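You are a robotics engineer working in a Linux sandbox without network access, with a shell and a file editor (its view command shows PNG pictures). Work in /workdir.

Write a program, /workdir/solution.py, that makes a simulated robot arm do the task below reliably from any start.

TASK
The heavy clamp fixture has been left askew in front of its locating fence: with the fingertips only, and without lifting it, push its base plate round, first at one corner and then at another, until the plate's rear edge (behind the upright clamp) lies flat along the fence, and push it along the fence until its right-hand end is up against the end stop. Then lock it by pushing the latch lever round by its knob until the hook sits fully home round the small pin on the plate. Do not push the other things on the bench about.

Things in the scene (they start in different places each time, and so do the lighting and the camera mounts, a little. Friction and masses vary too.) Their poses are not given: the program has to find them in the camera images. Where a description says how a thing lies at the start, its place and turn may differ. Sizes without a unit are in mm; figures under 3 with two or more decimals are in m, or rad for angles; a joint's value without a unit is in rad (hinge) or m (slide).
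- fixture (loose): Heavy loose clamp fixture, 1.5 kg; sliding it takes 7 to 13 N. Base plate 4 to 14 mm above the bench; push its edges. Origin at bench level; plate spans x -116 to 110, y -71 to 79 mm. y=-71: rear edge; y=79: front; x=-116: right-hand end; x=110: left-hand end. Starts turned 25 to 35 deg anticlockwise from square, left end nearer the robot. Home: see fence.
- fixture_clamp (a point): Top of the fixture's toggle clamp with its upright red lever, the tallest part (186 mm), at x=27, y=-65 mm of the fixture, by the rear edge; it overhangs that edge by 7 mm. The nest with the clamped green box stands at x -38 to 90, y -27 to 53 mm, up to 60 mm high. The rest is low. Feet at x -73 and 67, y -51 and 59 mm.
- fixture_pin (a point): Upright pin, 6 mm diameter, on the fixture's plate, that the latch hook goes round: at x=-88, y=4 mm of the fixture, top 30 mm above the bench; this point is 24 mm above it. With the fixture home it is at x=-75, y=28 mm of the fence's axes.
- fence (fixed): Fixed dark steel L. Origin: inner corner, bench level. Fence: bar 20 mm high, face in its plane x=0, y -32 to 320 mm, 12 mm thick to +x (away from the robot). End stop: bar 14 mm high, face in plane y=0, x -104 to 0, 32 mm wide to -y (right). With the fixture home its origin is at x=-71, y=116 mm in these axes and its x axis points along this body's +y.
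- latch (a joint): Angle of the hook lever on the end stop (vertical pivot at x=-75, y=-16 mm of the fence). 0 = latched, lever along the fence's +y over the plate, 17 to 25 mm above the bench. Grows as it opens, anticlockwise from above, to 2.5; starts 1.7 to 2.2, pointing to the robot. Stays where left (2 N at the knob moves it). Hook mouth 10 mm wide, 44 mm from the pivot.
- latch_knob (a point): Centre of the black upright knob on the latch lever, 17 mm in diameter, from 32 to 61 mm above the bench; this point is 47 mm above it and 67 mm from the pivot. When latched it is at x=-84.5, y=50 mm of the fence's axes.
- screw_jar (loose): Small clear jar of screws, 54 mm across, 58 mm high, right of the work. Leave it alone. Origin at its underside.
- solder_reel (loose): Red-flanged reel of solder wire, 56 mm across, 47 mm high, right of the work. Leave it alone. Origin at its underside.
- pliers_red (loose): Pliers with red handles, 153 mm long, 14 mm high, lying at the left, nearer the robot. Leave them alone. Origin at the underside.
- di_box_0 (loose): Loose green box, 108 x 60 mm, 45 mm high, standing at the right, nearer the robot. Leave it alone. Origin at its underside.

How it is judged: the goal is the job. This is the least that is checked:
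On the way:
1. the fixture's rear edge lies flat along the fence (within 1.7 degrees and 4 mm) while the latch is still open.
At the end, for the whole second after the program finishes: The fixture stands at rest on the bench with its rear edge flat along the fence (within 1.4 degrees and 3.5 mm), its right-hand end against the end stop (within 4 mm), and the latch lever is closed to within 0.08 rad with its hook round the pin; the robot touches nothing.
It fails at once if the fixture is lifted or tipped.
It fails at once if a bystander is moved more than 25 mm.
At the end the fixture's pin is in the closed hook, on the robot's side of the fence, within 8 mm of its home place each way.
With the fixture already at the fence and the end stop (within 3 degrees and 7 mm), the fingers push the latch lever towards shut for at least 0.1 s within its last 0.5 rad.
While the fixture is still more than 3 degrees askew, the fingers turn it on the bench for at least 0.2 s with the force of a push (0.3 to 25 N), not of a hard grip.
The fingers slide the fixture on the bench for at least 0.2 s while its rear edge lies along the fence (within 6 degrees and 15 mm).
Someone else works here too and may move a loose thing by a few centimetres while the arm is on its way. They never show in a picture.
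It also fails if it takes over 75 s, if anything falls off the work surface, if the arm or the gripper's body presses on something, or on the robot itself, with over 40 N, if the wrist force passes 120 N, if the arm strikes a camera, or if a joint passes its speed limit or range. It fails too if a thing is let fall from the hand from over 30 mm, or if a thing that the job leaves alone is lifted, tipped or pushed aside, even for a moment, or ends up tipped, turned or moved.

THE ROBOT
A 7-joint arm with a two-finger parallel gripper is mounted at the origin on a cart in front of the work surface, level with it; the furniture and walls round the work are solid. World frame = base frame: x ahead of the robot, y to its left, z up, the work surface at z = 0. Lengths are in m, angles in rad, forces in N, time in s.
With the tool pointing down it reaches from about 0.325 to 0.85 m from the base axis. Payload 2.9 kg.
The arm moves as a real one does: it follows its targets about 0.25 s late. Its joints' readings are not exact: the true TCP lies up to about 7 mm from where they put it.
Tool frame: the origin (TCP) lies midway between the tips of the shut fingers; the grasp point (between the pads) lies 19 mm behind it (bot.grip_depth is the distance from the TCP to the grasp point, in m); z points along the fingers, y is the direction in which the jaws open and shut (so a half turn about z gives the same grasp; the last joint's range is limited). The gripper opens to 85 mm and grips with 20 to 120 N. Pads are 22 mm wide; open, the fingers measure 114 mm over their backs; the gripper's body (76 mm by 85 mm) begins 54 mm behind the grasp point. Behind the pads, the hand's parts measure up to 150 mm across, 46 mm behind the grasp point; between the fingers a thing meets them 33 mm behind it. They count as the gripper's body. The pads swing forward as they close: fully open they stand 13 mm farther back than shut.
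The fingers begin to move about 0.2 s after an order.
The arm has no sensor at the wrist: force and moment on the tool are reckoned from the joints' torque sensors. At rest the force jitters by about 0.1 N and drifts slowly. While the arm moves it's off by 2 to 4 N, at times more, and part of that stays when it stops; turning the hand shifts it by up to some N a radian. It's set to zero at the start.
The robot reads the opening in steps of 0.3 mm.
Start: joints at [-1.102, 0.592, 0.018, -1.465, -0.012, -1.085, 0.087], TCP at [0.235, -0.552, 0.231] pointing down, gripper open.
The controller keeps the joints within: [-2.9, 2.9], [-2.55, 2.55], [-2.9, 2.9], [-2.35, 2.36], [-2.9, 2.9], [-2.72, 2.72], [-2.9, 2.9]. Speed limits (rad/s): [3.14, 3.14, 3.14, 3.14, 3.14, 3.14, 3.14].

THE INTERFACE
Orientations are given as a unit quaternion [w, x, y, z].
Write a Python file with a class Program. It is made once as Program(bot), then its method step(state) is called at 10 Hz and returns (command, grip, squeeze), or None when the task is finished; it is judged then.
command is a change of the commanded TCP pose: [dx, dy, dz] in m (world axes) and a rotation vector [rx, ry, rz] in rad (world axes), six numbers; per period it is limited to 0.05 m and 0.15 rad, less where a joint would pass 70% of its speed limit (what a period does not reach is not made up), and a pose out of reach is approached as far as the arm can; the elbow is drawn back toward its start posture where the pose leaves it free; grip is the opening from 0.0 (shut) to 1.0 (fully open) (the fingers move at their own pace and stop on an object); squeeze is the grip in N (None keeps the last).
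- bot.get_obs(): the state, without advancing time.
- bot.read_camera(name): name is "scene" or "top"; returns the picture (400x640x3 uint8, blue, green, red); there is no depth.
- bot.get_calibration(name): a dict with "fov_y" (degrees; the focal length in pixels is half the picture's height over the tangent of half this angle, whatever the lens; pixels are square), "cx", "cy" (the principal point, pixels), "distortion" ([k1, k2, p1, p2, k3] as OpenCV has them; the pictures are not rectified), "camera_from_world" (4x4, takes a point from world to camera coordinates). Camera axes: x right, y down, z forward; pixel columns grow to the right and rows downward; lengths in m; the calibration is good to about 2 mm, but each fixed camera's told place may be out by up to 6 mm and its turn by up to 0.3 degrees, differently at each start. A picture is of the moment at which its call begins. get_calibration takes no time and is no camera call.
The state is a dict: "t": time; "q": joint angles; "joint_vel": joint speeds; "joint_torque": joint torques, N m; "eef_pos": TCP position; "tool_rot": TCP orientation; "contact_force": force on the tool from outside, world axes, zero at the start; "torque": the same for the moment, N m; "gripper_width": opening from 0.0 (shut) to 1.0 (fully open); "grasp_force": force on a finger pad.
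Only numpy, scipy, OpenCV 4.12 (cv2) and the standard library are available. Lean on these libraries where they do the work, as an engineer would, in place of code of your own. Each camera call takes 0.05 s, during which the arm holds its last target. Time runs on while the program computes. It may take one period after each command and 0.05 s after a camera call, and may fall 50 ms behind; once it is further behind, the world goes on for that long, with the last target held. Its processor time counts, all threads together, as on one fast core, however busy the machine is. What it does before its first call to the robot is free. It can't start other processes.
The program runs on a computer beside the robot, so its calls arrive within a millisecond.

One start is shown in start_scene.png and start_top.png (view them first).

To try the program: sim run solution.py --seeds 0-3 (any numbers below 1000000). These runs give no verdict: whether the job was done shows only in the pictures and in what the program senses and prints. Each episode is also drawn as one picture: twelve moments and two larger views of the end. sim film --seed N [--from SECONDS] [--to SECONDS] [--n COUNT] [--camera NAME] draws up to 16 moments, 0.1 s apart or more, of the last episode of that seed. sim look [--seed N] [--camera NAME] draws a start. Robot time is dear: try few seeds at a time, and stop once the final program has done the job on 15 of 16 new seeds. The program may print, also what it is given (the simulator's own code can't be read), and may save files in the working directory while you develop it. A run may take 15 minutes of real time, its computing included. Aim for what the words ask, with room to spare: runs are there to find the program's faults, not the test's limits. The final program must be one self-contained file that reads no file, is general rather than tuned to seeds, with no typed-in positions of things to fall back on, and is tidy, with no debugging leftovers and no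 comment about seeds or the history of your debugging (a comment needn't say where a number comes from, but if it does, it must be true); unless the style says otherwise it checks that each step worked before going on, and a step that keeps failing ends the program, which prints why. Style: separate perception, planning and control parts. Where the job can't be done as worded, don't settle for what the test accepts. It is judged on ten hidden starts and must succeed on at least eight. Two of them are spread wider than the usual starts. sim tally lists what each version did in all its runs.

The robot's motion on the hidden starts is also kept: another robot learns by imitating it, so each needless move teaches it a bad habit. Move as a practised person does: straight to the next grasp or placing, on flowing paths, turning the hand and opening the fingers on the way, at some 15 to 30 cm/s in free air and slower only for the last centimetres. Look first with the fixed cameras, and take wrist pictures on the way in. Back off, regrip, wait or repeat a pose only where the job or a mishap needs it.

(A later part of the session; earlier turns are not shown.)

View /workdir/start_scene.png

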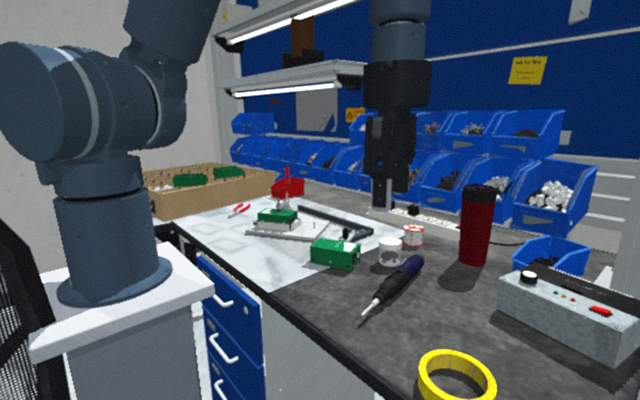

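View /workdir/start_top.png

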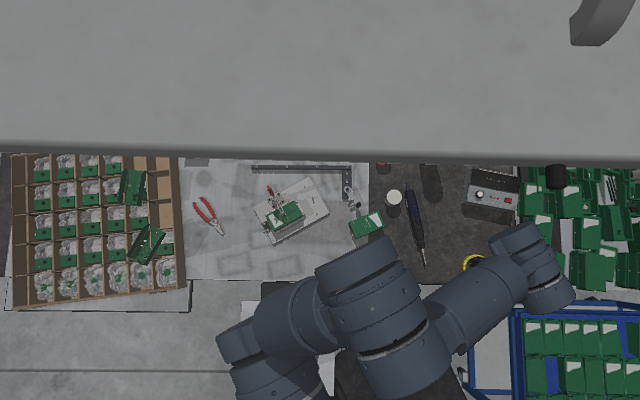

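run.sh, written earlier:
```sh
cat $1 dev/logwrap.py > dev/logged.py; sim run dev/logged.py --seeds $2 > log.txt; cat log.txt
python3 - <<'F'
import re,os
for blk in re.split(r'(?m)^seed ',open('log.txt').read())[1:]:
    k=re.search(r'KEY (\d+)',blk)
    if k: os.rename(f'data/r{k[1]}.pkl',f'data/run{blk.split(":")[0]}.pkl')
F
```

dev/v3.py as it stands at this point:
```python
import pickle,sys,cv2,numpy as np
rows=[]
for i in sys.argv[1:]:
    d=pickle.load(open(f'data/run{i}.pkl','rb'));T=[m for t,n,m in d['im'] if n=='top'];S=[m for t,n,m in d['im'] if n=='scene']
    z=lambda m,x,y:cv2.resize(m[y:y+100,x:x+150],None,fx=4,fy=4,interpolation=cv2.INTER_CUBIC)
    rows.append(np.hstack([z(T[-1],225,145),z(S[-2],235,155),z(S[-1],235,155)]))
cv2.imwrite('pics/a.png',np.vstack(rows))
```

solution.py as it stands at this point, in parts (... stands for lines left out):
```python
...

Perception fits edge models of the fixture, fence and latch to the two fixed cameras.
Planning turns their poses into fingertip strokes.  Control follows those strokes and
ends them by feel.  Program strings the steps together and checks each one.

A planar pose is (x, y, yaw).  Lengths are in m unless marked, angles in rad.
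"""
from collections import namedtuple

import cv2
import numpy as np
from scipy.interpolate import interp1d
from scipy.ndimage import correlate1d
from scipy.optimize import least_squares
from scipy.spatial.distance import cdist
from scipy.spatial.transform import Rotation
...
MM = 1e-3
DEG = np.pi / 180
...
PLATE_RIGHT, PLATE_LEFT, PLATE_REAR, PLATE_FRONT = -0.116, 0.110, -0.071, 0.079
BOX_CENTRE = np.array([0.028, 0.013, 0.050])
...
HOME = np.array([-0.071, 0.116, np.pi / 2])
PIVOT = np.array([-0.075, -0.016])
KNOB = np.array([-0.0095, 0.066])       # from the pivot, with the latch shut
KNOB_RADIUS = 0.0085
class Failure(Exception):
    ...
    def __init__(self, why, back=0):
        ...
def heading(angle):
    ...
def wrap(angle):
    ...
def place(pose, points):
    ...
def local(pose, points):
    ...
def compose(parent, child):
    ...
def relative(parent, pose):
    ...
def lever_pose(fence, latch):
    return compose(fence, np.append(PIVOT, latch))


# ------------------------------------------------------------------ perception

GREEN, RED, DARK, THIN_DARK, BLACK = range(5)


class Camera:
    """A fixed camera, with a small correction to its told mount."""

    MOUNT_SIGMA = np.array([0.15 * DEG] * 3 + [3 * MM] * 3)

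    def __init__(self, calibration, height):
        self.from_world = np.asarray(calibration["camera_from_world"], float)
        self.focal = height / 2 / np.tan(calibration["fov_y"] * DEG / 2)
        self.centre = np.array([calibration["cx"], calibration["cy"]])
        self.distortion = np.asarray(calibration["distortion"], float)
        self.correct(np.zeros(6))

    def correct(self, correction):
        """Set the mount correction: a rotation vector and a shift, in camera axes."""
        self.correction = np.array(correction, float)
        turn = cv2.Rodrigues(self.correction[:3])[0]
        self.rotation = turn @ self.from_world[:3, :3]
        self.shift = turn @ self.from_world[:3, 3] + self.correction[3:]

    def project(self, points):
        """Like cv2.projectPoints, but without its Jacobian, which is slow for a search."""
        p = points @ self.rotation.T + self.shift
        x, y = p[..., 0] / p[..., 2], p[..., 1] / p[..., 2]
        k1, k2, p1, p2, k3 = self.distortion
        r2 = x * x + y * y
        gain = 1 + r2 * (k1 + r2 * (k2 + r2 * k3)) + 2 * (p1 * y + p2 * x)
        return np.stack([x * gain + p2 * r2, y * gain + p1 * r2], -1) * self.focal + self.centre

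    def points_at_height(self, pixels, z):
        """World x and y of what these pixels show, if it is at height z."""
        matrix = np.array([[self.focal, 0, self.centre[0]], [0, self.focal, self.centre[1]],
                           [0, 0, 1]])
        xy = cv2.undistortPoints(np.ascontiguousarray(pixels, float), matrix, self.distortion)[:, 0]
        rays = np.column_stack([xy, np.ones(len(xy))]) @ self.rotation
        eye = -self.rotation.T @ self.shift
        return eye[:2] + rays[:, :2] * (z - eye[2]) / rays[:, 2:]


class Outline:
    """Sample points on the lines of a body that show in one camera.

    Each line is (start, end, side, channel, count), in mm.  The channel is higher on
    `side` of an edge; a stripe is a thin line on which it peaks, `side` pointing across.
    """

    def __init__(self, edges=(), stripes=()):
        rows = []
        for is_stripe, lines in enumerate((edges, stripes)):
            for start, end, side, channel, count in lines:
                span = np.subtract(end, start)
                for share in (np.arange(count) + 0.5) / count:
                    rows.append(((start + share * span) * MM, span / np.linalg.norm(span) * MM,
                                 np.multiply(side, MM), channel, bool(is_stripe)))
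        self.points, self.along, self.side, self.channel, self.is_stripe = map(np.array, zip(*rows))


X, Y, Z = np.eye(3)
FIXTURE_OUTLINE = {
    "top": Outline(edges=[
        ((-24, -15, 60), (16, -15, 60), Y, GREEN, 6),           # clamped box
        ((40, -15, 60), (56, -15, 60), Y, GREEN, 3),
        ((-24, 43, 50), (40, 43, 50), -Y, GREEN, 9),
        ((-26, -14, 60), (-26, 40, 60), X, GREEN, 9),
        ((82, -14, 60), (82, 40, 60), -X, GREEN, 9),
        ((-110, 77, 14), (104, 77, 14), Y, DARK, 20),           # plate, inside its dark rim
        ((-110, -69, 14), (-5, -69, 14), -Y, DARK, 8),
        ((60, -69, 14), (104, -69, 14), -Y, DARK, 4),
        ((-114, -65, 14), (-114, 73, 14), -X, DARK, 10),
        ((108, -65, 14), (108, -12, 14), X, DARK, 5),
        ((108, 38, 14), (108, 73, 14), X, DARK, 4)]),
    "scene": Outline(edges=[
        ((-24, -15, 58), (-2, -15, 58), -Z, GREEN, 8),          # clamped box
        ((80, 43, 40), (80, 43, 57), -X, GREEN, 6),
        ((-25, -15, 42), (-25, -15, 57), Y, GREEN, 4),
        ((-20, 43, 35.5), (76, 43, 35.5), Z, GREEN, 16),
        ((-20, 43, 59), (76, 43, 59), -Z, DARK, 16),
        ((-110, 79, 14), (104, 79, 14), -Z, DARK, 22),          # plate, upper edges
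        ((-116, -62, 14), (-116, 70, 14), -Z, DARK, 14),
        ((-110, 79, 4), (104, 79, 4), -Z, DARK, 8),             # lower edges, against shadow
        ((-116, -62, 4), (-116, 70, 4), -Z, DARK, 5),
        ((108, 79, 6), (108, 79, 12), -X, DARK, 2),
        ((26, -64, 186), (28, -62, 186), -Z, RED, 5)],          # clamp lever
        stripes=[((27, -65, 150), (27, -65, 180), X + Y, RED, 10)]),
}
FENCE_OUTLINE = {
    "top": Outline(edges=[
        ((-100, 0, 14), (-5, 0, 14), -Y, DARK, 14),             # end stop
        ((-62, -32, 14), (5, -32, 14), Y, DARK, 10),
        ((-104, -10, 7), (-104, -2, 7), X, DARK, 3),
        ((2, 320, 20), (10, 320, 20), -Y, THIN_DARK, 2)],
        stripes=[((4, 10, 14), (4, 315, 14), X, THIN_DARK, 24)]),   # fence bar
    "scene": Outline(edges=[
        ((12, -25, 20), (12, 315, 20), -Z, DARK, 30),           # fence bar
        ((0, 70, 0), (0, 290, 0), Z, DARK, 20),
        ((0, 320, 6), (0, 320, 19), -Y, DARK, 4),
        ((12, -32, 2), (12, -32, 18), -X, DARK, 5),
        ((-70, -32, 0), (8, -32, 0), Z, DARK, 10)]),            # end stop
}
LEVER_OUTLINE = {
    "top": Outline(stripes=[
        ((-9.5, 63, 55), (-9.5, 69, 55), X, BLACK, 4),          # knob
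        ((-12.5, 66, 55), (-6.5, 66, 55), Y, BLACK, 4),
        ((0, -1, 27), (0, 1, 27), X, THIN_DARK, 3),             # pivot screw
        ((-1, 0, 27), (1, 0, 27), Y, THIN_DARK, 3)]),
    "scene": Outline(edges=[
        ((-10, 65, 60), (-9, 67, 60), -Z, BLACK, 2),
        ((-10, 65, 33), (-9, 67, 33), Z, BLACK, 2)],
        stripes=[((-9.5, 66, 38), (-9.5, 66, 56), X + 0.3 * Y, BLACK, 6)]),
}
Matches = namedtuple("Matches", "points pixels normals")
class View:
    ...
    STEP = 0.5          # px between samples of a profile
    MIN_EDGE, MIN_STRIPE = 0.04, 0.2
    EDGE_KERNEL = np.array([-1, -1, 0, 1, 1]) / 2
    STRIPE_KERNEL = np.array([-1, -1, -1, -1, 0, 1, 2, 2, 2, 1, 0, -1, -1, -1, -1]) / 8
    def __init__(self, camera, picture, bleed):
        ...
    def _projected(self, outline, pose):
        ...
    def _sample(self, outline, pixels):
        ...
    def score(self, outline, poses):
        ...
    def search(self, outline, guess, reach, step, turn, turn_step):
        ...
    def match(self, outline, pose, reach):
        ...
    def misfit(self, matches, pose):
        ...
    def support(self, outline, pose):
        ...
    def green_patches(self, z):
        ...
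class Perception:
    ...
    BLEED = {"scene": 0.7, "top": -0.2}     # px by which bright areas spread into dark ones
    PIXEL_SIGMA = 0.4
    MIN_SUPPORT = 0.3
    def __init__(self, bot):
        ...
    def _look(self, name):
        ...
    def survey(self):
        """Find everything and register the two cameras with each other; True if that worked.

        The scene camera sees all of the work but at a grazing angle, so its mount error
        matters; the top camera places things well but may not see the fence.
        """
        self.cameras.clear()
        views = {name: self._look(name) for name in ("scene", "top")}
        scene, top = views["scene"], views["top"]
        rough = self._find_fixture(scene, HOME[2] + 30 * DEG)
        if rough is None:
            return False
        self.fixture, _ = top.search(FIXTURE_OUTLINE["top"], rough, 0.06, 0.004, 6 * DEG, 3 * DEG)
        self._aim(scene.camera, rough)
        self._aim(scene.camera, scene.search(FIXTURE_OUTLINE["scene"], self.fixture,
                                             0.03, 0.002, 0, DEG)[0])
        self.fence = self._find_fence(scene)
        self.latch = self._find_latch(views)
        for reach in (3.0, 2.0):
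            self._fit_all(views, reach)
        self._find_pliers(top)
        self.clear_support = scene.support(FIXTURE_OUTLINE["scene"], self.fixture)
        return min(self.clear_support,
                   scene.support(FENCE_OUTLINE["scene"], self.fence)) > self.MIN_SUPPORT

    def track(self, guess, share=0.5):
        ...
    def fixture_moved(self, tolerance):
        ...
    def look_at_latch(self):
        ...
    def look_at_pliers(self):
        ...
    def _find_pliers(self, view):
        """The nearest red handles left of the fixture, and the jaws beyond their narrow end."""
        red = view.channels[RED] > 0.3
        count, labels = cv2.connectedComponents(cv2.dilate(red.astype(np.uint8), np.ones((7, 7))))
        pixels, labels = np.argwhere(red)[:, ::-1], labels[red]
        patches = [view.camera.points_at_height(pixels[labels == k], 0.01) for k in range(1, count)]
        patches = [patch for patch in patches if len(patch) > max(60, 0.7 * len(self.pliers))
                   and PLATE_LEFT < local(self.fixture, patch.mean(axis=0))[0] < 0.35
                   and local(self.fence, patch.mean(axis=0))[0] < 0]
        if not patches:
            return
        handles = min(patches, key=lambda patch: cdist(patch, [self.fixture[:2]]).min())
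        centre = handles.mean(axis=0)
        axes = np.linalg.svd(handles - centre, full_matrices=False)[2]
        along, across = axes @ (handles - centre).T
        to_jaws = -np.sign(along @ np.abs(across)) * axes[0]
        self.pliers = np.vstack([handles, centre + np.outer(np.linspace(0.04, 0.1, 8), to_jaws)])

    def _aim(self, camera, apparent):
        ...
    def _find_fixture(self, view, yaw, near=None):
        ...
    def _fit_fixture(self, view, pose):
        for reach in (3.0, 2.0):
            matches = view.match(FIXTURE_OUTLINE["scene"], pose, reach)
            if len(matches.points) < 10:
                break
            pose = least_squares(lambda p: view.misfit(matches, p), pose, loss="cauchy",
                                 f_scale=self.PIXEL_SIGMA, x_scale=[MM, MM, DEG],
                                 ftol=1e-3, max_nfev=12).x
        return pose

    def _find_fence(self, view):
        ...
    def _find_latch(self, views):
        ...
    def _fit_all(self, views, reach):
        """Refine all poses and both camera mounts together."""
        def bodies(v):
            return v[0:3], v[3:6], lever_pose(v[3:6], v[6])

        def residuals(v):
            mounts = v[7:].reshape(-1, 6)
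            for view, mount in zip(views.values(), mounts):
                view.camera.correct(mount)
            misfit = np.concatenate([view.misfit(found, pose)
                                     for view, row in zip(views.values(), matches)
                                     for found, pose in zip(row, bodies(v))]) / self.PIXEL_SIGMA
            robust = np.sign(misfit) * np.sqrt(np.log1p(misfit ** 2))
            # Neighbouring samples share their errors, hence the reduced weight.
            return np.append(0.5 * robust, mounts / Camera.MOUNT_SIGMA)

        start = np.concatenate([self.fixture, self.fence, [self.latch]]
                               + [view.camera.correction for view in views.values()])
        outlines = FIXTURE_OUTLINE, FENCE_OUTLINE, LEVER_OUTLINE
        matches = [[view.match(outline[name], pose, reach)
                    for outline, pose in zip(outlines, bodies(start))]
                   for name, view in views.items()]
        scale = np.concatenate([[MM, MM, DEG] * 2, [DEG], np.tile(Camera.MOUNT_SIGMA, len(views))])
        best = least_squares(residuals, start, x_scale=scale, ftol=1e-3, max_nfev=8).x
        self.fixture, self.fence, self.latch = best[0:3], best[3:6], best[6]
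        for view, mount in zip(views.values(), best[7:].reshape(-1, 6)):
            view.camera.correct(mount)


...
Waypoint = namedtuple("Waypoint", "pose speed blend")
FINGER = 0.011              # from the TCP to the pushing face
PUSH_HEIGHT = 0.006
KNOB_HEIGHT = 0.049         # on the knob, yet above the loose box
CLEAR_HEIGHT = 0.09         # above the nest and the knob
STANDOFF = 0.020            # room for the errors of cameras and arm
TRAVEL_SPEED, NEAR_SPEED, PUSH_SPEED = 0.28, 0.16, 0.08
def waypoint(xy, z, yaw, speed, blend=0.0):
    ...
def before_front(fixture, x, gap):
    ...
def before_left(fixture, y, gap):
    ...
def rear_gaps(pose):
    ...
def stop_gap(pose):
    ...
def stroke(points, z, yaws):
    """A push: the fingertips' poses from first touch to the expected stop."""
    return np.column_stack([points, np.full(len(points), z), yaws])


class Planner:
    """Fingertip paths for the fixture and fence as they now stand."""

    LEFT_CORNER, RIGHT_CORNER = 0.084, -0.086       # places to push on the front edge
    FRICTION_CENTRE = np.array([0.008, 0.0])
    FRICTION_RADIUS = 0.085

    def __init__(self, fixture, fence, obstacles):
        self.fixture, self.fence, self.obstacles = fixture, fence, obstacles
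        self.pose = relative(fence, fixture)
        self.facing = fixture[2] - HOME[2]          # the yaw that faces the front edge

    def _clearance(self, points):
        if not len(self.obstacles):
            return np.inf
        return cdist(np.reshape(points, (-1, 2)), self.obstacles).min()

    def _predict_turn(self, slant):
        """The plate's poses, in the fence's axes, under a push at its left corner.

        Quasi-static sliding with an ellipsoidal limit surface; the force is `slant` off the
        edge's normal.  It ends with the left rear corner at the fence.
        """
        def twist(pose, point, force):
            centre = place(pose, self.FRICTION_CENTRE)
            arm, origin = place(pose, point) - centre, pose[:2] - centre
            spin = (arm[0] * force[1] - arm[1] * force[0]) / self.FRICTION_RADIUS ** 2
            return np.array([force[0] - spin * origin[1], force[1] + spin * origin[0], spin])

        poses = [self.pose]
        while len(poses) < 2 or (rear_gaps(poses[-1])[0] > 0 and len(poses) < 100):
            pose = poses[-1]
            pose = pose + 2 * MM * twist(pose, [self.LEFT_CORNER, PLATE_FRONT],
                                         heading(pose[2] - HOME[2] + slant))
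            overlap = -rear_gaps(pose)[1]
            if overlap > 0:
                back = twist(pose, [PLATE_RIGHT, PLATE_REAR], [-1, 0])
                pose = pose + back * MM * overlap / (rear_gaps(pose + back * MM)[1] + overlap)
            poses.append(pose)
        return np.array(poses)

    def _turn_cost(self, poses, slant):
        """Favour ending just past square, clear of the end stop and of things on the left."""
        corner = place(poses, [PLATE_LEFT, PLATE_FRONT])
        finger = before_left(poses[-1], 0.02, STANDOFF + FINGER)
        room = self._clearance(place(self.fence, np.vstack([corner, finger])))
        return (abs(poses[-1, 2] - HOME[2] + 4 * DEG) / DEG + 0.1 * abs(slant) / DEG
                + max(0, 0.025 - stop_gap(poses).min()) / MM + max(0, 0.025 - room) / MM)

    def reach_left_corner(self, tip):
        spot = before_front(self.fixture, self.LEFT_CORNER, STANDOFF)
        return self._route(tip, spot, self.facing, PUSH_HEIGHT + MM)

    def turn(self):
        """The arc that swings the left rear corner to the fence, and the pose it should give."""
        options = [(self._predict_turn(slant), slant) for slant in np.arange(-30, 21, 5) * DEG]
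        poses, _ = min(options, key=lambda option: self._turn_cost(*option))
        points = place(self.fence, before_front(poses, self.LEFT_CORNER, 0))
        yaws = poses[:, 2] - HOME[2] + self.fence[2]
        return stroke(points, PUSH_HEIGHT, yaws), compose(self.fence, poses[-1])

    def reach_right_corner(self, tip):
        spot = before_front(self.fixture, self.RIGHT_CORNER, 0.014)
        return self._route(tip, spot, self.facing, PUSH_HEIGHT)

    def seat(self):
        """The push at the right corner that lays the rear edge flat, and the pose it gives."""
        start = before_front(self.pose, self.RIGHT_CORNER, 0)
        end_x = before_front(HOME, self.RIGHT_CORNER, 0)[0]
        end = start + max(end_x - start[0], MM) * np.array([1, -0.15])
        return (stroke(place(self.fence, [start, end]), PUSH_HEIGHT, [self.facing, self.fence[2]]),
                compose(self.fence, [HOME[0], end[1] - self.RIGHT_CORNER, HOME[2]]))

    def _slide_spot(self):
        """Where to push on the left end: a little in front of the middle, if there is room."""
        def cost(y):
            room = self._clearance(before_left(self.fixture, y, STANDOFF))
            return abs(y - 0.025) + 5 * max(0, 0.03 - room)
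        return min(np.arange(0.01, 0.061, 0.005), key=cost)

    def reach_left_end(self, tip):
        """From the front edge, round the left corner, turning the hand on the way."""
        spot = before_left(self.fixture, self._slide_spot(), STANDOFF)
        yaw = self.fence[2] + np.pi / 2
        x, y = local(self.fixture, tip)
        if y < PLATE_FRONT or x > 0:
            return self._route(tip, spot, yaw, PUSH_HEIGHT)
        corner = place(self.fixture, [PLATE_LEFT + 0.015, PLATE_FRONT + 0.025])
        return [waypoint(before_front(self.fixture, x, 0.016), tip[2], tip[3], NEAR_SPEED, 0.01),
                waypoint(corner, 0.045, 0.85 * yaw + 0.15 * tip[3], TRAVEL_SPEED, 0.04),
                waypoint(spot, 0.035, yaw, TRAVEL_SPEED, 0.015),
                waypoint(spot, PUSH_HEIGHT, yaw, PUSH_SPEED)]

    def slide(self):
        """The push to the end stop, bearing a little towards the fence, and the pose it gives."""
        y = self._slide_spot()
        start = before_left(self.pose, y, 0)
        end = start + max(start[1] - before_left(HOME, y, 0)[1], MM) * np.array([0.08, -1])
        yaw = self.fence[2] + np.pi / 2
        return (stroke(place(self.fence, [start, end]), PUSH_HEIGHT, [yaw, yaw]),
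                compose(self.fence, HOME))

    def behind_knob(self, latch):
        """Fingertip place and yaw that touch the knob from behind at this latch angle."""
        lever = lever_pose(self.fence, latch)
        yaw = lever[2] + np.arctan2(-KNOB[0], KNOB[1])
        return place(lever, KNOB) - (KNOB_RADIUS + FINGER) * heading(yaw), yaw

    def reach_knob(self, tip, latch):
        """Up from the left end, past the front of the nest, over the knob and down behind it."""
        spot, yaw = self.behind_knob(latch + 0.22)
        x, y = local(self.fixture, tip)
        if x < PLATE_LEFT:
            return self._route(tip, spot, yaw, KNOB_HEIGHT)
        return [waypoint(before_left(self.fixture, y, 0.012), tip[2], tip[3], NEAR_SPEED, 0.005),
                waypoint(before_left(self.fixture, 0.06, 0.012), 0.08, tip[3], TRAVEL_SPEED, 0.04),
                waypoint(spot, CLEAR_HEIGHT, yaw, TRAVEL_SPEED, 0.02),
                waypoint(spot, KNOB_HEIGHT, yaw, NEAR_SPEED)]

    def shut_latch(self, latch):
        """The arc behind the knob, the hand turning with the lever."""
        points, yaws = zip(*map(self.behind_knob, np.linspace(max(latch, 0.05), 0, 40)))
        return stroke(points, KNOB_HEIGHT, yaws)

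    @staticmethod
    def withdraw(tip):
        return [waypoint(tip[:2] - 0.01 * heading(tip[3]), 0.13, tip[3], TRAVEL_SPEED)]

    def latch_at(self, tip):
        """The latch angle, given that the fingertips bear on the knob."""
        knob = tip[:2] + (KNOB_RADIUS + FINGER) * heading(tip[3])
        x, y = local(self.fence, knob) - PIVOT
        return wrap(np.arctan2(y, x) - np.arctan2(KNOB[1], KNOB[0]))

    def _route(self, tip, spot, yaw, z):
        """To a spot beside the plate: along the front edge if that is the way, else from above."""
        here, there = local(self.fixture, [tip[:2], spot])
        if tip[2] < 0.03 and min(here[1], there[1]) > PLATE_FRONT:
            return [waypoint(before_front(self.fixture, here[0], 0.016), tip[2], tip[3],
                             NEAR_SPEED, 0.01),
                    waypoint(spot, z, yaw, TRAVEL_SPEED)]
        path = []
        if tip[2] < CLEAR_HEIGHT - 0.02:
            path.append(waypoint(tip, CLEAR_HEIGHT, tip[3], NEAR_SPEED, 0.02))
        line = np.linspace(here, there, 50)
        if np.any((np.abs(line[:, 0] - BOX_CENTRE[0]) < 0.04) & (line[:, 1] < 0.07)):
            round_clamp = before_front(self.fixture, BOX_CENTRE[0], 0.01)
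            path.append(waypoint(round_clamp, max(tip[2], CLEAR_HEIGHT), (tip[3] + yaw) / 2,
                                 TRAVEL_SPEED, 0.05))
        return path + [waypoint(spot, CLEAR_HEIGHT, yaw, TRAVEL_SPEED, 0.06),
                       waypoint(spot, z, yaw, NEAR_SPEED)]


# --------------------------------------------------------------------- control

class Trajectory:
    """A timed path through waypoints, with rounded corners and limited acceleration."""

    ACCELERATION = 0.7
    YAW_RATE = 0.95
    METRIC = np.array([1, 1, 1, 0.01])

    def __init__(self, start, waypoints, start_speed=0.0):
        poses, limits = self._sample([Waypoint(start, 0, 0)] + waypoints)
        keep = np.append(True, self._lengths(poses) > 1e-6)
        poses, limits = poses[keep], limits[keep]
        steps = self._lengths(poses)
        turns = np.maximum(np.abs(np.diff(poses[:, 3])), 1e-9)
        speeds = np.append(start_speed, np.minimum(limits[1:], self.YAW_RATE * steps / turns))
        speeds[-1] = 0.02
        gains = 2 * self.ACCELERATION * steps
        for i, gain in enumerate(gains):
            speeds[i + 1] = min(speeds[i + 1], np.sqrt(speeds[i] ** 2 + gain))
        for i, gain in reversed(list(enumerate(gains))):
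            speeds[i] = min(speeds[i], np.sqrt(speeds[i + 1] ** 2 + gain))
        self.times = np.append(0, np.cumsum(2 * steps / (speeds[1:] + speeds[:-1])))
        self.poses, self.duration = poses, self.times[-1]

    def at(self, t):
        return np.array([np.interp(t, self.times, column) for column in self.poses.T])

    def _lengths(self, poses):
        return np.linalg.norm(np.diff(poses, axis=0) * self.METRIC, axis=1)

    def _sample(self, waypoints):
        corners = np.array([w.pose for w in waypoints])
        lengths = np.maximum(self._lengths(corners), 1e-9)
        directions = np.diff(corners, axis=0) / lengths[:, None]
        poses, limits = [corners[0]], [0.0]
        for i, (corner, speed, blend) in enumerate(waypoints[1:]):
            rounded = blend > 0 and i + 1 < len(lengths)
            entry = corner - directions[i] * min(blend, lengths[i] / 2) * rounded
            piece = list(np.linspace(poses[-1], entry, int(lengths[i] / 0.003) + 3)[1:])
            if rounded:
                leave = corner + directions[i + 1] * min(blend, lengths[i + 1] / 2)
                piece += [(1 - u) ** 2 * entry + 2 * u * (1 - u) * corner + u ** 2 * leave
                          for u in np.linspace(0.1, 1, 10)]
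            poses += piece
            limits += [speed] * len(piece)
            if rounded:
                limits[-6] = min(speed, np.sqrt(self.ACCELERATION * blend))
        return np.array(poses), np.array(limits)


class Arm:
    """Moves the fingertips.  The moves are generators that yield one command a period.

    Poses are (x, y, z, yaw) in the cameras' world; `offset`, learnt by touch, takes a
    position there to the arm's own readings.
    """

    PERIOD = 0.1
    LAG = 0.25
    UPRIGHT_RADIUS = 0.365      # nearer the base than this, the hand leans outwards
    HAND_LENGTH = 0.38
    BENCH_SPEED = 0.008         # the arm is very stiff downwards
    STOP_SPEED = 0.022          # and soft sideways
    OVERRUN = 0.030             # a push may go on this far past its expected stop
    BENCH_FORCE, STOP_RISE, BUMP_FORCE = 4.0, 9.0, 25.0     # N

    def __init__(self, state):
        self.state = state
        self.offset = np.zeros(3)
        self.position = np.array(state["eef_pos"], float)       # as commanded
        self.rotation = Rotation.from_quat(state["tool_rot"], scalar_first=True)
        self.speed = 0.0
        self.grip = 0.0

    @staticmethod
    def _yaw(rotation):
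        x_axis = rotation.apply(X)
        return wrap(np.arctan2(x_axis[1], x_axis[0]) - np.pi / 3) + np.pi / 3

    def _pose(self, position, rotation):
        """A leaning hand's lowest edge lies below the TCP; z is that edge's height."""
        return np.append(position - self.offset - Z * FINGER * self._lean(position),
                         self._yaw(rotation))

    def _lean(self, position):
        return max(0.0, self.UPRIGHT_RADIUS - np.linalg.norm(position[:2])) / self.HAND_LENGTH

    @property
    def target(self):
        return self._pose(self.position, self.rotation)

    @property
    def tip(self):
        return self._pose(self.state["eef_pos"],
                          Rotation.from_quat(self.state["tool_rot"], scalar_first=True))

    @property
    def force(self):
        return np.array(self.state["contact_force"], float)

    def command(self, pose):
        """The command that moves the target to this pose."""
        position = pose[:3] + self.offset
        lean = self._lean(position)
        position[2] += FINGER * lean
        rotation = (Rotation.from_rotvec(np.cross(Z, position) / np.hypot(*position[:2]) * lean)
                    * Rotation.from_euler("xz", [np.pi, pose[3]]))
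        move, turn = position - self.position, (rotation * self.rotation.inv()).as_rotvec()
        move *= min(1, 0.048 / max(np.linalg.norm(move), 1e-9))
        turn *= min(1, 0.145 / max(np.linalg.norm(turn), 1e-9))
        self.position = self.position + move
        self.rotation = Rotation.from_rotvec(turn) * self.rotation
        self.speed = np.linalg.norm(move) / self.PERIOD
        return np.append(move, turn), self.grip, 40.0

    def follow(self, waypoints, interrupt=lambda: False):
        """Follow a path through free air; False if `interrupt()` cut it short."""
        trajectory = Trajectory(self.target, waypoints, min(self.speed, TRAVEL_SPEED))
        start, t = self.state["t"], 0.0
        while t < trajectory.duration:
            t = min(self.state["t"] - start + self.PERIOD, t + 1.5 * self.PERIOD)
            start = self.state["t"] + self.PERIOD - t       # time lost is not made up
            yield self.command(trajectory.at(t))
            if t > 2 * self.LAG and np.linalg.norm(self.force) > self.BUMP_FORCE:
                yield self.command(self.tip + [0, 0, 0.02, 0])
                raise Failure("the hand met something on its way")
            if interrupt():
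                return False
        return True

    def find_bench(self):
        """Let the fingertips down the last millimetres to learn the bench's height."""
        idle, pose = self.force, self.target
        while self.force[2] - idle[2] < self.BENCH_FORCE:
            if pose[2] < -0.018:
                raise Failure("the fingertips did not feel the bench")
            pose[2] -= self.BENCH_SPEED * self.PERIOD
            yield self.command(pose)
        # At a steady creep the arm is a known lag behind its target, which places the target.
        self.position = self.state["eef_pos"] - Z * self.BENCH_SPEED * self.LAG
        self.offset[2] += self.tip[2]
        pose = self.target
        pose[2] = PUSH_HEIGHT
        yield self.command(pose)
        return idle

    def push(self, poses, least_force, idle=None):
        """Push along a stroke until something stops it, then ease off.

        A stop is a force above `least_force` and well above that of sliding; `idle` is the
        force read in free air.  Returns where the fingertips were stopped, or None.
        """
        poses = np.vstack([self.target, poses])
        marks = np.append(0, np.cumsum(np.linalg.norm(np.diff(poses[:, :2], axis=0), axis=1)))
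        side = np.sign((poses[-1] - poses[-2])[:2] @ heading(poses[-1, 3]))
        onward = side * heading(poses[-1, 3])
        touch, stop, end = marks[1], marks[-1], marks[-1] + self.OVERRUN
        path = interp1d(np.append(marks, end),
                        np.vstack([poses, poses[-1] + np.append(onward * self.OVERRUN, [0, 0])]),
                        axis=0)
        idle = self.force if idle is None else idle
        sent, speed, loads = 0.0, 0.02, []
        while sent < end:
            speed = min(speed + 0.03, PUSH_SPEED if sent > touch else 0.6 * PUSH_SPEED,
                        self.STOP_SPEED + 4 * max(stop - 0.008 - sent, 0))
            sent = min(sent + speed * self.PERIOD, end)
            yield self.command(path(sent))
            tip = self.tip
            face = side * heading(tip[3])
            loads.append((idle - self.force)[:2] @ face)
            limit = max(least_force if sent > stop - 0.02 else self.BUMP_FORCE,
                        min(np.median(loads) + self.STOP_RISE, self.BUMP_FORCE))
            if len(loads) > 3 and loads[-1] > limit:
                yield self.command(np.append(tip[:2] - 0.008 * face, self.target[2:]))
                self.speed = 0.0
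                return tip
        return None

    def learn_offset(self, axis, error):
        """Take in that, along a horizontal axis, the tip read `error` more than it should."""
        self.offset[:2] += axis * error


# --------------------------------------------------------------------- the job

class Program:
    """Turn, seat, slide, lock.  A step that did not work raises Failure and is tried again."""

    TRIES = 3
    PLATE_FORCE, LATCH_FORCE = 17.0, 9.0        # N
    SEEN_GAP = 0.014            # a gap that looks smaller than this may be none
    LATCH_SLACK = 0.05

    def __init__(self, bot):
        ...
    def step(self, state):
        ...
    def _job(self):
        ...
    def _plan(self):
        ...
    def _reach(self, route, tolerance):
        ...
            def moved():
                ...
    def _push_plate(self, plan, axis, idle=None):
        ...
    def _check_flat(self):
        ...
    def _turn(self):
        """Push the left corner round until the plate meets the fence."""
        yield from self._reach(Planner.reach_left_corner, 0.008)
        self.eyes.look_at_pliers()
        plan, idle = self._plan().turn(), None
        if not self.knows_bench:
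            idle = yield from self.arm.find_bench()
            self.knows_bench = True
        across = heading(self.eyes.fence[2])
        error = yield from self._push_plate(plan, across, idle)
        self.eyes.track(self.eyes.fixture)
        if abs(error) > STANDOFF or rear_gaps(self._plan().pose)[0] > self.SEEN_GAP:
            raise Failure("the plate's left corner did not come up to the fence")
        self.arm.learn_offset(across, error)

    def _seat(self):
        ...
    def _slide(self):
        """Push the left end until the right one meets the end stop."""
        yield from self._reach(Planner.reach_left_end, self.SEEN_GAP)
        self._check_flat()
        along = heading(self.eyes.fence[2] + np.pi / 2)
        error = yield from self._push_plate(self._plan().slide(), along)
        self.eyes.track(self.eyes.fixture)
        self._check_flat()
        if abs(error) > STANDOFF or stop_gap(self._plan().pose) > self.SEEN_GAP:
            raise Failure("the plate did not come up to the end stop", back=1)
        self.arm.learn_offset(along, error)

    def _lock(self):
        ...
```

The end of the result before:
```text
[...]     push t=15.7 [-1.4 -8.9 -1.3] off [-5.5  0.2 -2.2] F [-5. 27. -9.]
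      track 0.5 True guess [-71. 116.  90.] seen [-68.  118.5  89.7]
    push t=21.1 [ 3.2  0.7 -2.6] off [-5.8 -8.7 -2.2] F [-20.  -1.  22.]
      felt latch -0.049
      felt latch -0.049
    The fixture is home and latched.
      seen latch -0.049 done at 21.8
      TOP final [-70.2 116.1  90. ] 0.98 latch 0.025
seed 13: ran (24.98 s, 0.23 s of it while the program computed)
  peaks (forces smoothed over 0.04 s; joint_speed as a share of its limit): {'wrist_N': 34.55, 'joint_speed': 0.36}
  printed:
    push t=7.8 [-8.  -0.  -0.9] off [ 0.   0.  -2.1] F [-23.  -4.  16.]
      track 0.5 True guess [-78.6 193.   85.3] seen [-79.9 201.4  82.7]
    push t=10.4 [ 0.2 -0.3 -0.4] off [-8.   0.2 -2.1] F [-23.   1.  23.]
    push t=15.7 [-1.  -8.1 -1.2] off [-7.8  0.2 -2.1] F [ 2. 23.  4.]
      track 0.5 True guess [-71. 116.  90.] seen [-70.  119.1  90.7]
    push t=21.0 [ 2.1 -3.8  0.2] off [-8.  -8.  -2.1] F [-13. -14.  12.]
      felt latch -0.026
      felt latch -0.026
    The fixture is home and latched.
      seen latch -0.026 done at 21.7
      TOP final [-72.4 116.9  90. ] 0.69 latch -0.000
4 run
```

```bash
cd /workdir; cat > dev/t3.py <<'E'
import sys,pickle,importlib;sys.path.insert(0,'.')
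M=importlib.import_module(sys.argv[1]);globals().update(vars(M))
np.set_printoptions(suppress=True,precision=1,linewidth=200);S=np.array([1e3,1e3,1/DEG])
class B:
    def __init__(s,d):s.d=d;s.cur={}
    def read_camera(s,n):return s.cur[n]
    def get_calibration(s,n):return s.d[n+'_cal']
ims=[]
for i in map(int,sys.argv[2:]):
    d=pickle.load(open(f'data/run{i}.pkl','rb'));b=B(d);T=[m for t,n,m in d['im'] if n=='top'];C=[m for t,n,m in d['im'] if n=='scene']
    b.cur={'top':T[0],'scene':C[0]};P=Perception(b);P.survey();f0=P.fixture;n0=len(P.pliers)
    b.cur['top']=T[1];P.look_at_pliers();out=[]
    for c in (C[-4] if i<10 else C[-2],C[-1]):
        b.cur['scene']=c;ok=P.track(compose(P.fence,HOME));out.append((relative(P.fence,P.fixture)-HOME)*S)
    b.cur['top']=T[-1];top=P._look('top');p=compose(P.fence,HOME)
    for _ in range(3):
        m=top.match(FIXTURE_OUTLINE['top'],p,3);p=least_squares(lambda q:top.misfit(m,q),p,loss='cauchy',f_scale=.3,x_scale=[MM,MM,DEG]).x
    tips=np.array([s['eef_pos'] for s in d['st']])-d['offset'];low=tips[tips[:,2]<.02]
    print(i,round(P.clear_support,2),'scene',*out,'top',(relative(P.fence,p)-HOME)*S,'pliers',n0,len(P.pliers),round(cdist(low[:,:2],P.pliers).min()*1e3) if n0 else None)
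    im=cv2.resize(T[-1][140:270,170:370],None,fx=3,fy=3,interpolation=cv2.INTER_CUBIC)
    for pts,col in((np.c_[P.pliers,P.pliers[:,0]*0+.01],(255,255,0)),(low,(255,0,255))):
        for q in top.camera.project(pts):cv2.circle(im,tuple(((q-[170,140]+.5)*3).astype(int).tolist()),1,col,-1)
    ims.append(im)
ims=ims[-6:];cv2.imwrite('pics/a.png',np.vstack([np.hstack(ims[:3]),np.hstack(ims[3:6])]))
E
python3 dev/t3.py solution 7 8 9 10 11 12 13
python3 - <<'E'
s=open('solution.py').read()
def rep(a,b):
    global s
    assert a in s,a
    s=s.replace(a,b)
a=s.index('    "scene": Outline(edges=[\n        ((-24, -15, 58)');b=s.index('}\nFENCE_OUT')
s=s[:a]+'''    "scene": Outline(edges=COLOURED_EDGES + [
        ((-110, 79, 14), (104, 79, 14), -Z, DARK, 22),          # plate, upper edges
        ((-116, -62, 14), (-116, 70, 14), -Z, DARK, 14),
        ((-110, 79, 4), (104, 79, 4), -Z, DARK, 8),             # lower edges, against shadow
        ((-116, -62, 4), (-116, 70, 4), -Z, DARK, 5),
        ((108, 79, 6), (108, 79, 12), -X, DARK, 2)], stripes=COLOURED_STRIPES),
'''+s[b:]
rep("FIXTURE_OUTLINE = {",'''COLOURED_EDGES = [
    ((-24, -15, 58), (-2, -15, 58), -Z, GREEN, 8),              # clamped box
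    ((80, 43, 40), (80, 43, 57), -X, GREEN, 6),
    ((-25, -15, 42), (-25, -15, 57), Y, GREEN, 4),
    ((-20, 43, 35.5), (76, 43, 35.5), Z, GREEN, 16),
    ((-20, 43, 59), (76, 43, 59), -Z, DARK, 16),
    ((26, -64, 186), (28, -62, 186), -Z, RED, 5)]               # clamp lever
COLOURED_STRIPES = [((27, -65, 150), (27, -65, 180), X + Y, RED, 10)]
# The part of the fixture that the scene camera cannot mistake for a shadow.
FIXTURE_COLOURS = Outline(COLOURED_EDGES, COLOURED_STRIPES)
FIXTURE_OUTLINE = {''')
rep('''scene.search(FIXTURE_OUTLINE["scene"], self.fixture,
                                             0.03''','scene.search(FIXTURE_COLOURS, self.fixture, 0.03')
rep('''        for reach in (3.0, 2.0):
            matches = view.match(FIXTURE_OUTLINE["scene"], pose, reach)''','''        for outline, reach in ((FIXTURE_COLOURS, 3.0), (FIXTURE_OUTLINE["scene"], 1.5),
                               (FIXTURE_OUTLINE["scene"], 1.5)):
            matches = view.match(outline, pose, reach)''')
rep('''        for reach in (3.0, 2.0):
            self._fit_all(views, reach)''','''        for reach in (3.0, 2.0, 2.0):
            self._fit_all(views, reach)''')
rep('''[[view.match(outline[name], pose, reach)
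                    for outline, pose in zip(outlines, bodies(start))]''','''[[view.match(outline[name], pose, within)
                    for outline, pose, within in zip(outlines, bodies(start), (1.5, reach, reach))]''')
open('dev/alt.py','w').write(s)
E
python3 dev/t3.py alt 7 8 9 10 11 12 13
```

View /workdir/pics/a.png

```text
7 0.78 scene [ 1.4  1.4 -0. ] [ 1.6  1.5 -0.2] top [0.3 0.1 0.3] pliers 189 189 60
8 0.81 scene [0.9 0.5 1.2] [ 1.6  1.2 -0. ] top [ 0.3 -0.3 -0.2] pliers 192 187 105
9 0.74 scene [ 3.2  1.3 -0.2] [ 3.3  1.1 -0.6] top [ 2.5  0.1 -0.1] pliers 177 170 81
10 0.72 scene [ 2.6  3.  -0. ] [ 2.4  3.2 -0.7] top [ 0.1 -1.1 -0.8] pliers 173 173 26
11 0.53 scene [ 6.4  8.5 -1. ] [ 6.2  7.2 -0.7] top [3.7 5.5 0.2] pliers 176 177 100
12 0.78 scene [ 3.   2.5 -0.3] [ 2.6  1.8 -0.2] top [0.8 0.  0. ] pliers 176 172 24
13 0.84 scene [1.  3.1 0.7] [ 1.6  1.5 -0. ] top [-1.4  0.9  0. ] pliers 166 138 86
7 0.78 scene [1.5 1.5 0. ] [ 1.7  1.6 -0.2] top [0.2 0.1 0.4] pliers 189 189 60
8 0.81 scene [1.3 1.4 0.7] [ 1.7  1.4 -0.1] top [ 0.3 -0.3 -0.2] pliers 192 187 105
9 0.74 scene [ 3.2  2.1 -0.4] [ 3.4  2.3 -1. ] top [ 2.5  0.1 -0.1] pliers 177 170 80
10 0.72 scene [ 2.6  3.1 -0. ] [ 2.3  3.2 -0.7] top [ 0.1 -1.1 -0.8] pliers 173 173 26
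11 0.47 scene [ 6.   7.8 -1.4] [ 5.9  6.9 -1.2] top [ 2.9  3.5 -0.2] pliers 176 177 99
12 0.78 scene [ 3.   2.6 -0.3] [ 2.8  2.5 -0.3] top [0.8 0.  0. ] pliers 176 172 24
13 0.84 scene [1.1 3.  0.7] [ 1.7  1.6 -0. ] top [-1.3  0.8  0. ] pliers 166 138 86
```

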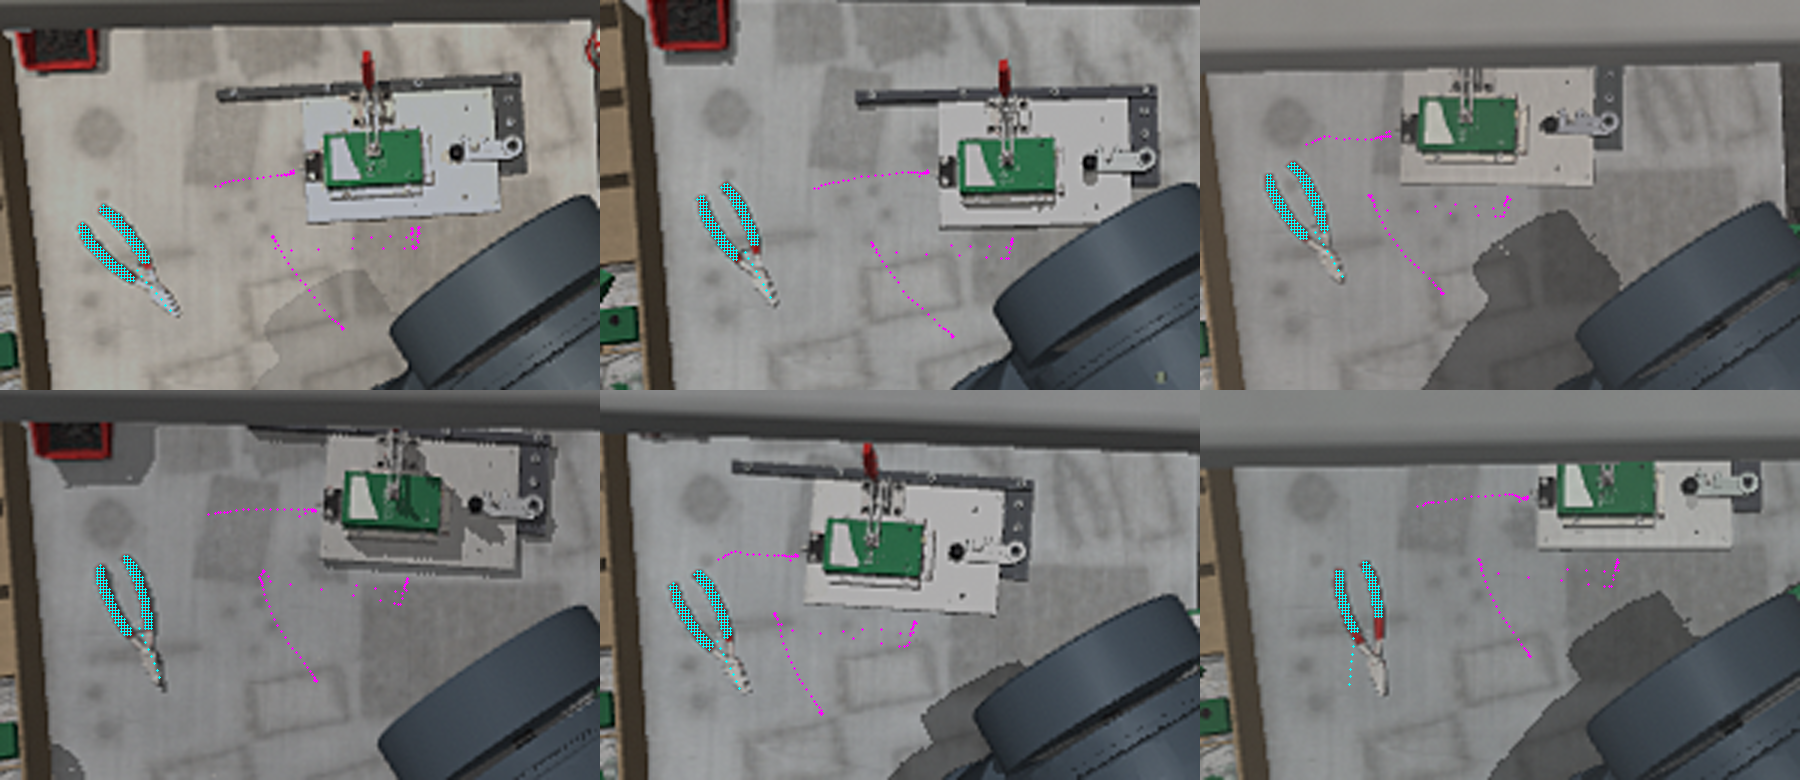

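```bash
cd /workdir; python3 - <<'E'
s=open('solution.py').read()
def cut(a,b,new):
    global s
    i=s.index(a);j=s.index(b,i) if b else len(s);s=s[:i]+new+s[j:]
def rep(a,b):
    global s
    assert a in s,a
    s=s.replace(a,b)
rep("        centre = handles.mean(axis=0)\n","""        if len(self.pliers) and cdist(handles, self.pliers).min(axis=1).max() < 0.008:
            return      # not moved, and perhaps partly hidden by the arm
        centre = handles.mean(axis=0)
""")
rep("max(60, 0.7 * len(self.pliers))","max(60, 0.6 * len(self.pliers))")
rep("max(0, 0.025 - stop_gap(poses).min()) / MM + max(0, 0.025 - room) / MM","max(0, 0.02 - stop_gap(poses).min()) / MM + max(0, 0.035 - room) / MM / 2")
rep("self.LEFT_CORNER, STANDOFF)","self.LEFT_CORNER, STANDOFF + 0.005)")
cut("        end_x = before_front(HOME","    def reach_left_end",'''        travel = max(before_front(HOME, self.RIGHT_CORNER, 0)[0] - start[0], MM)
        end = start + travel * np.array([1, -0.15])
        return (stroke(place(self.fence, [start, end]), PUSH_HEIGHT, [self.facing, self.fence[2]]),
                compose(self.fence, [HOME[0], self.pose[1] + 0.1 * travel, HOME[2]]))

    def _slide_spot(self):
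        """Where to come down by the left end, as (y, gap): just in front of its middle, or
        further back and closer in if the pliers are near."""
        def cost(spot):
            room = self._clearance(before_left(self.fixture, *spot))
            return abs(spot[0] - 0.025) + 3 * (STANDOFF - spot[1]) + 5 * max(0, 0.04 - room)
        return min(product(np.arange(0.005, 0.061, 0.005), (STANDOFF, 0.7 * STANDOFF)), key=cost)

''')
rep("before_left(self.fixture, self._slide_spot(), STANDOFF)","before_left(self.fixture, *self._slide_spot())")
rep("y = self._slide_spot()","y, _ = self._slide_spot()")
rep("from collections import namedtuple\n","from collections import namedtuple\nfrom itertools import product\n")
rep("abs(error) > STANDOFF","abs(error) > self.MAX_OFFSET")
rep("    LATCH_SLACK = 0.05\n","    MAX_OFFSET = 0.022          # between the arm's readings and the cameras'\n    LATCH_SLACK = 0.05\n")
open('solution.py','w').write(s)
open('dev/fault.py','w').write(s+'''
_sv=Perception.survey
def _s(s):
    r=_sv(s); s.fixture=s.fixture+[.025,-.025,.05]; return r
Perception.survey=_s
_fm=Perception.fixture_moved;_n=[0,0,0]
def _f(s,t):
    _n[0]+=1
    if _n[0]<6: s._look('scene'); return False
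    return _fm(s,t)
Perception.fixture_moved=_f
_sl=Planner.slide
def _x(s):
    p,e=_sl(s);_n[1]+=1
    if _n[1]==1:p[1]=p[0]+(p[1]-p[0])*.05
    return p,e
Planner.slide=_x
_sh=Planner.shut_latch
def _y(s,l):
    p=_sh(s,l);_n[2]+=1;print('latch from',l)
    return p[:14] if _n[2]==1 else p
Planner.shut_latch=_y
''')
E
bash dev/run.sh dev/fault.py 20 | grep -v -e KEY;  bash dev/run.sh solution.py 0-3 | grep -v -e KEY -e drawn
```

```text
seed 20: ran (36.19 s, 0.34 s of it while the program computed)
  peaks (forces smoothed over 0.04 s; joint_speed as a share of its limit): {'wrist_N': 36.54, 'joint_speed': 0.35}
  printed:
      track 0.8 True guess [-119.7  128.7  126.6] seen [-144.5  153.8  116.8]
    The fixture is not where it was; going to its new place.
      track 0.8 True guess [-144.5  153.8  116.8] seen [-143.6  156.5  122.3]
    The fixture is not where it was; going to its new place.
    push t=8.6 [-3.  -0.2 -0.3] off [ 0.   0.  -2.2] F [-24.   0.   5.]
      track 0.5 True guess [-75.8 161.4  86.4] seen [-73.6 165.5  85.5]
      track 0.8 True guess [-73.6 165.5  85.5] seen [-76.9 153.7  88.8]
      track 0.8 True guess [-73.6 165.5  85.5] seen [-78.6 153.1  89.5]
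      track 0.8 True guess [-73.6 165.5  85.5] seen [-79.6 153.   89.3]
    push t=11.0 [-0.4 -0.1 -0.1] off [-3.  -0.  -2.2] F [-26.  -4.  24.]
      track 0.8 True guess [-71.  166.4  90. ] seen [-73.2 165.8  85.8]
      track 0.8 True guess [-71.  166.4  90. ] seen [-72.8 156.7  90.8]
      track 0.8 True guess [-71.  166.4  90. ] seen [-76.6 155.1  89.5]
      track 0.8 True guess [-71.  166.4  90. ] seen [-74.9 154.4  91. ]
      track 0.8 True guess [-71.  166.4  90. ] seen [-75.5 154.3  91.1]
      track 0.8 True guess [-71.  166.4  90. ] seen [-74.7 154.3  91.4]
      track 0.8 True guess [-71.  166.4  90. ] seen [-73.9 154.9  90.9]
    push t=15.5 None off [-3.3 -0.  -2.2] F [-3.  0.  4.]
      track 0.5 True guess [-71. 116.  90.] seen [-71.4 123.7  88.3]
    Trying again: the plate did not come up to the end stop.
      track 0.5 True guess [-71.4 123.7  88.3] seen [-70.4 138.5  88.7]
      track 0.8 True guess [-70.4 138.5  88.7] seen [-74.6 129.   88.3]
      track 0.8 True guess [-70.4 138.5  88.7] seen [-74.2 129.6  88.3]
      track 0.8 True guess [-70.4 138.5  88.7] seen [-74.9 129.4  87.3]
    push t=19.6 [-0.5 -0.7 -0.1] off [-3.3 -0.  -2.2] F [-29.  -2.  23.]
      track 0.8 True guess [-71.  138.6  90. ] seen [-75.4 121.3  91.9]
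    The fixture is not where it was; going to its new place.
      track 0.8 True guess [-75.4 121.3  91.9] seen [-71.7 132.6  88.1]
      track 0.8 True guess [-75.4 121.3  91.9] seen [-71.3 132.8  87.7]
      track 0.8 True guess [-75.4 121.3  91.9] seen [-71.  133.   87.4]
      track 0.8 True guess [-75.4 121.3  91.9] seen [-71.2 133.3  87.8]
      track 0.8 True guess [-75.4 121.3  91.9] seen [-71.5 132.7  87.9]
      track 0.8 True guess [-75.4 121.3  91.9] seen [-71.3 133.2  88.2]
      track 0.8 True guess [-75.4 121.3  91.9] seen [-71.2 133.3  87.9]
      track 0.8 True guess [-75.4 121.3  91.9] seen [-71.1 133.5  87.9]
      track 0.8 True guess [-75.4 121.3  91.9] seen [-71.3 133.5  87.8]
      track 0.8 True guess [-75.4 121.3  91.9] seen [-71.1 133.7  87.9]
      track 0.8 True guess [-75.4 121.3  91.9] seen [-71.3 133.3  88. ]
    push t=23.7 [-0.   2.2  0.3] off [-3.8 -0.  -2.2] F [-9. 20. 16.]
      track 0.5 True guess [-71. 116.  90.] seen [-71.  119.2  88.1]
    latch from 2.013200340647919
    push t=28.5 None off [-3.9  2.2 -2.2] F [ 1. -8. -1.]
    Trying again: the fingertips lost the latch's knob.
      track 0.5 True guess [-71.  119.2  88.1] seen [-70.7 120.8  88.6]
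    latch from 0.8749999999999997
    push t=32.1 [ 3.4  0.9 -1.1] off [-3.9  2.2 -2.2] F [-22.  -7.  19.]
      felt latch -0.053
      felt latch -0.053
    The fixture is home and latched.
      seen latch -0.053 done at 32.8
      TOP final [-72.5 115.8  89.2] 0.77 latch -0.000
seed 20 drawn, picture: /workdir/pics/film_24_20.png
1 run
seed 0: ran (25.32 s, 0.28 s of it while the program computed)
  peaks (forces smoothed over 0.04 s; joint_speed as a share of its limit): {'wrist_N': 36.71, 'joint_speed': 0.36}
  printed:
    push t=8.4 [-6.7  0.2 -0.7] off [ 0.   0.  -2.3] F [-33.   3.  13.]
      track 0.5 True guess [-77.7 208.   85.4] seen [-76.6 216.4  83.8]
    push t=10.9 [-0.1 -0.6 -0. ] off [-6.7  0.3 -2.3] F [-32.   3.  29.]
    push t=16.1 [-2.2 -3.2 -1.7] off [-6.8  0.3 -2.3] F [-7. 16. -8.]
      track 0.5 True guess [-71. 116.  90.] seen [-67.8 118.6  89.9]
    push t=21.1 [ 1.7 -3.3  0.5] off [-6.9 -3.  -2.3] F [-24. -13.  14.]
      felt latch -0.022
      felt latch -0.022
    The fixture is home and latched.
      seen latch -0.022 done at 21.8
      TOP final [-69.2 117.8  89.8] 0.63 latch 0.025
seed 1: ran (24.88 s, 0.33 s of it while the program computed)
  peaks (forces smoothed over 0.04 s; joint_speed as a share of its limit): {'wrist_N': 34.33, 'joint_speed': 0.36}
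  printed:
    push t=8.1 [-3.9 -0.2 -0.2] off [ 0.   0.  -2.1] F [-22.   4.  14.]
      track 0.5 True guess [-78.  179.6  85.6] seen [-77.5 185.3  82.6]
    push t=10.6 [-0.5 -0.4 -0.2] off [-3.9 -0.2 -2.1] F [-21.   3.  24.]
    push t=15.6 [ 0.2 -5.2 -1.2] off [-4.4 -0.3 -2.1] F [-17.  31.  13.]
      track 0.5 True guess [-71. 116.  90.] seen [-66.6 121.1  89.5]
    push t=20.8 [ 2.7 -3.8  0.5] off [-4.1 -5.5 -2.1] F [-19. -12.  21.]
      felt latch -0.030
      felt latch -0.030
    The fixture is home and latched.
      seen latch -0.030 done at 21.5
      TOP final [-68.6 121.8  89.8] 0.55 latch -0.025
seed 2: ran (24.73 s, 0.28 s of it while the program computed)
  peaks (forces smoothed over 0.04 s; joint_speed as a share of its limit): {'wrist_N': 31.81, 'joint_speed': 0.35}
  printed:
    push t=8.2 [-5.1  0.3 -0.4] off [ 0.   0.  -2.3] F [-28.   7.  13.]
      track 0.5 True guess [-75.  183.9  86.5] seen [-76.6 189.9  83.5]
    push t=10.8 [ 1.2 -0.2 -0.3] off [-5.1  0.2 -2.3] F [-24.  -3.  23.]
    push t=15.7 [-1.9 -6.4 -0.3] off [-3.9  0.2 -2.3] F [-1. 25. 12.]
      track 0.5 False guess [-71. 116.  90.] seen [-71. 116.  90.]
    push t=20.7 [ 2.2 -3.  -0.2] off [-4.2 -6.3 -2.3] F [-21. -10.  19.]
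      felt latch -0.029
      felt latch -0.029
    The fixture is home and latched.
      seen latch -0.029 done at 21.4
      TOP final [-70.8 117.7  89.8] 0.98 latch 0.025
seed 3: ran (24.62 s, 0.17 s of it while the program computed)
  peaks (forces smoothed over 0.04 s; joint_speed as a share of its limit): {'wrist_N': 32.65, 'joint_speed': 0.36}
  printed:
    push t=8.3 [-1.8 -3.  -0.3] off [ 0.   0.  -2.1] F [-26.   2.  11.]
      track 0.5 True guess [-77.3 169.6  86.5] seen [-74.3 173.2  86. ]
    push t=10.6 [-2.   0.1 -0.2] off [-1.9 -0.  -2.1] F [-25.   3.  20.]
    push t=15.3 [ 0.3 -4.7  0.1] off [-3.8 -0.1 -2.1] F [-3. 23. 11.]
      track 0.5 True guess [-71. 116.  90.] seen [-68.6 119.7  89.9]
    push t=20.4 [ 2.3 -2.2  0.1] off [-3.7 -4.8 -2.1] F [-17. -10.  12.]
      felt latch -0.030
      felt latch -0.030
    The fixture is home and latched.
      seen latch -0.030 done at 21.1
      TOP final [-70.8 117.5  89.8] 0.59 latch 0.050
4 run
```

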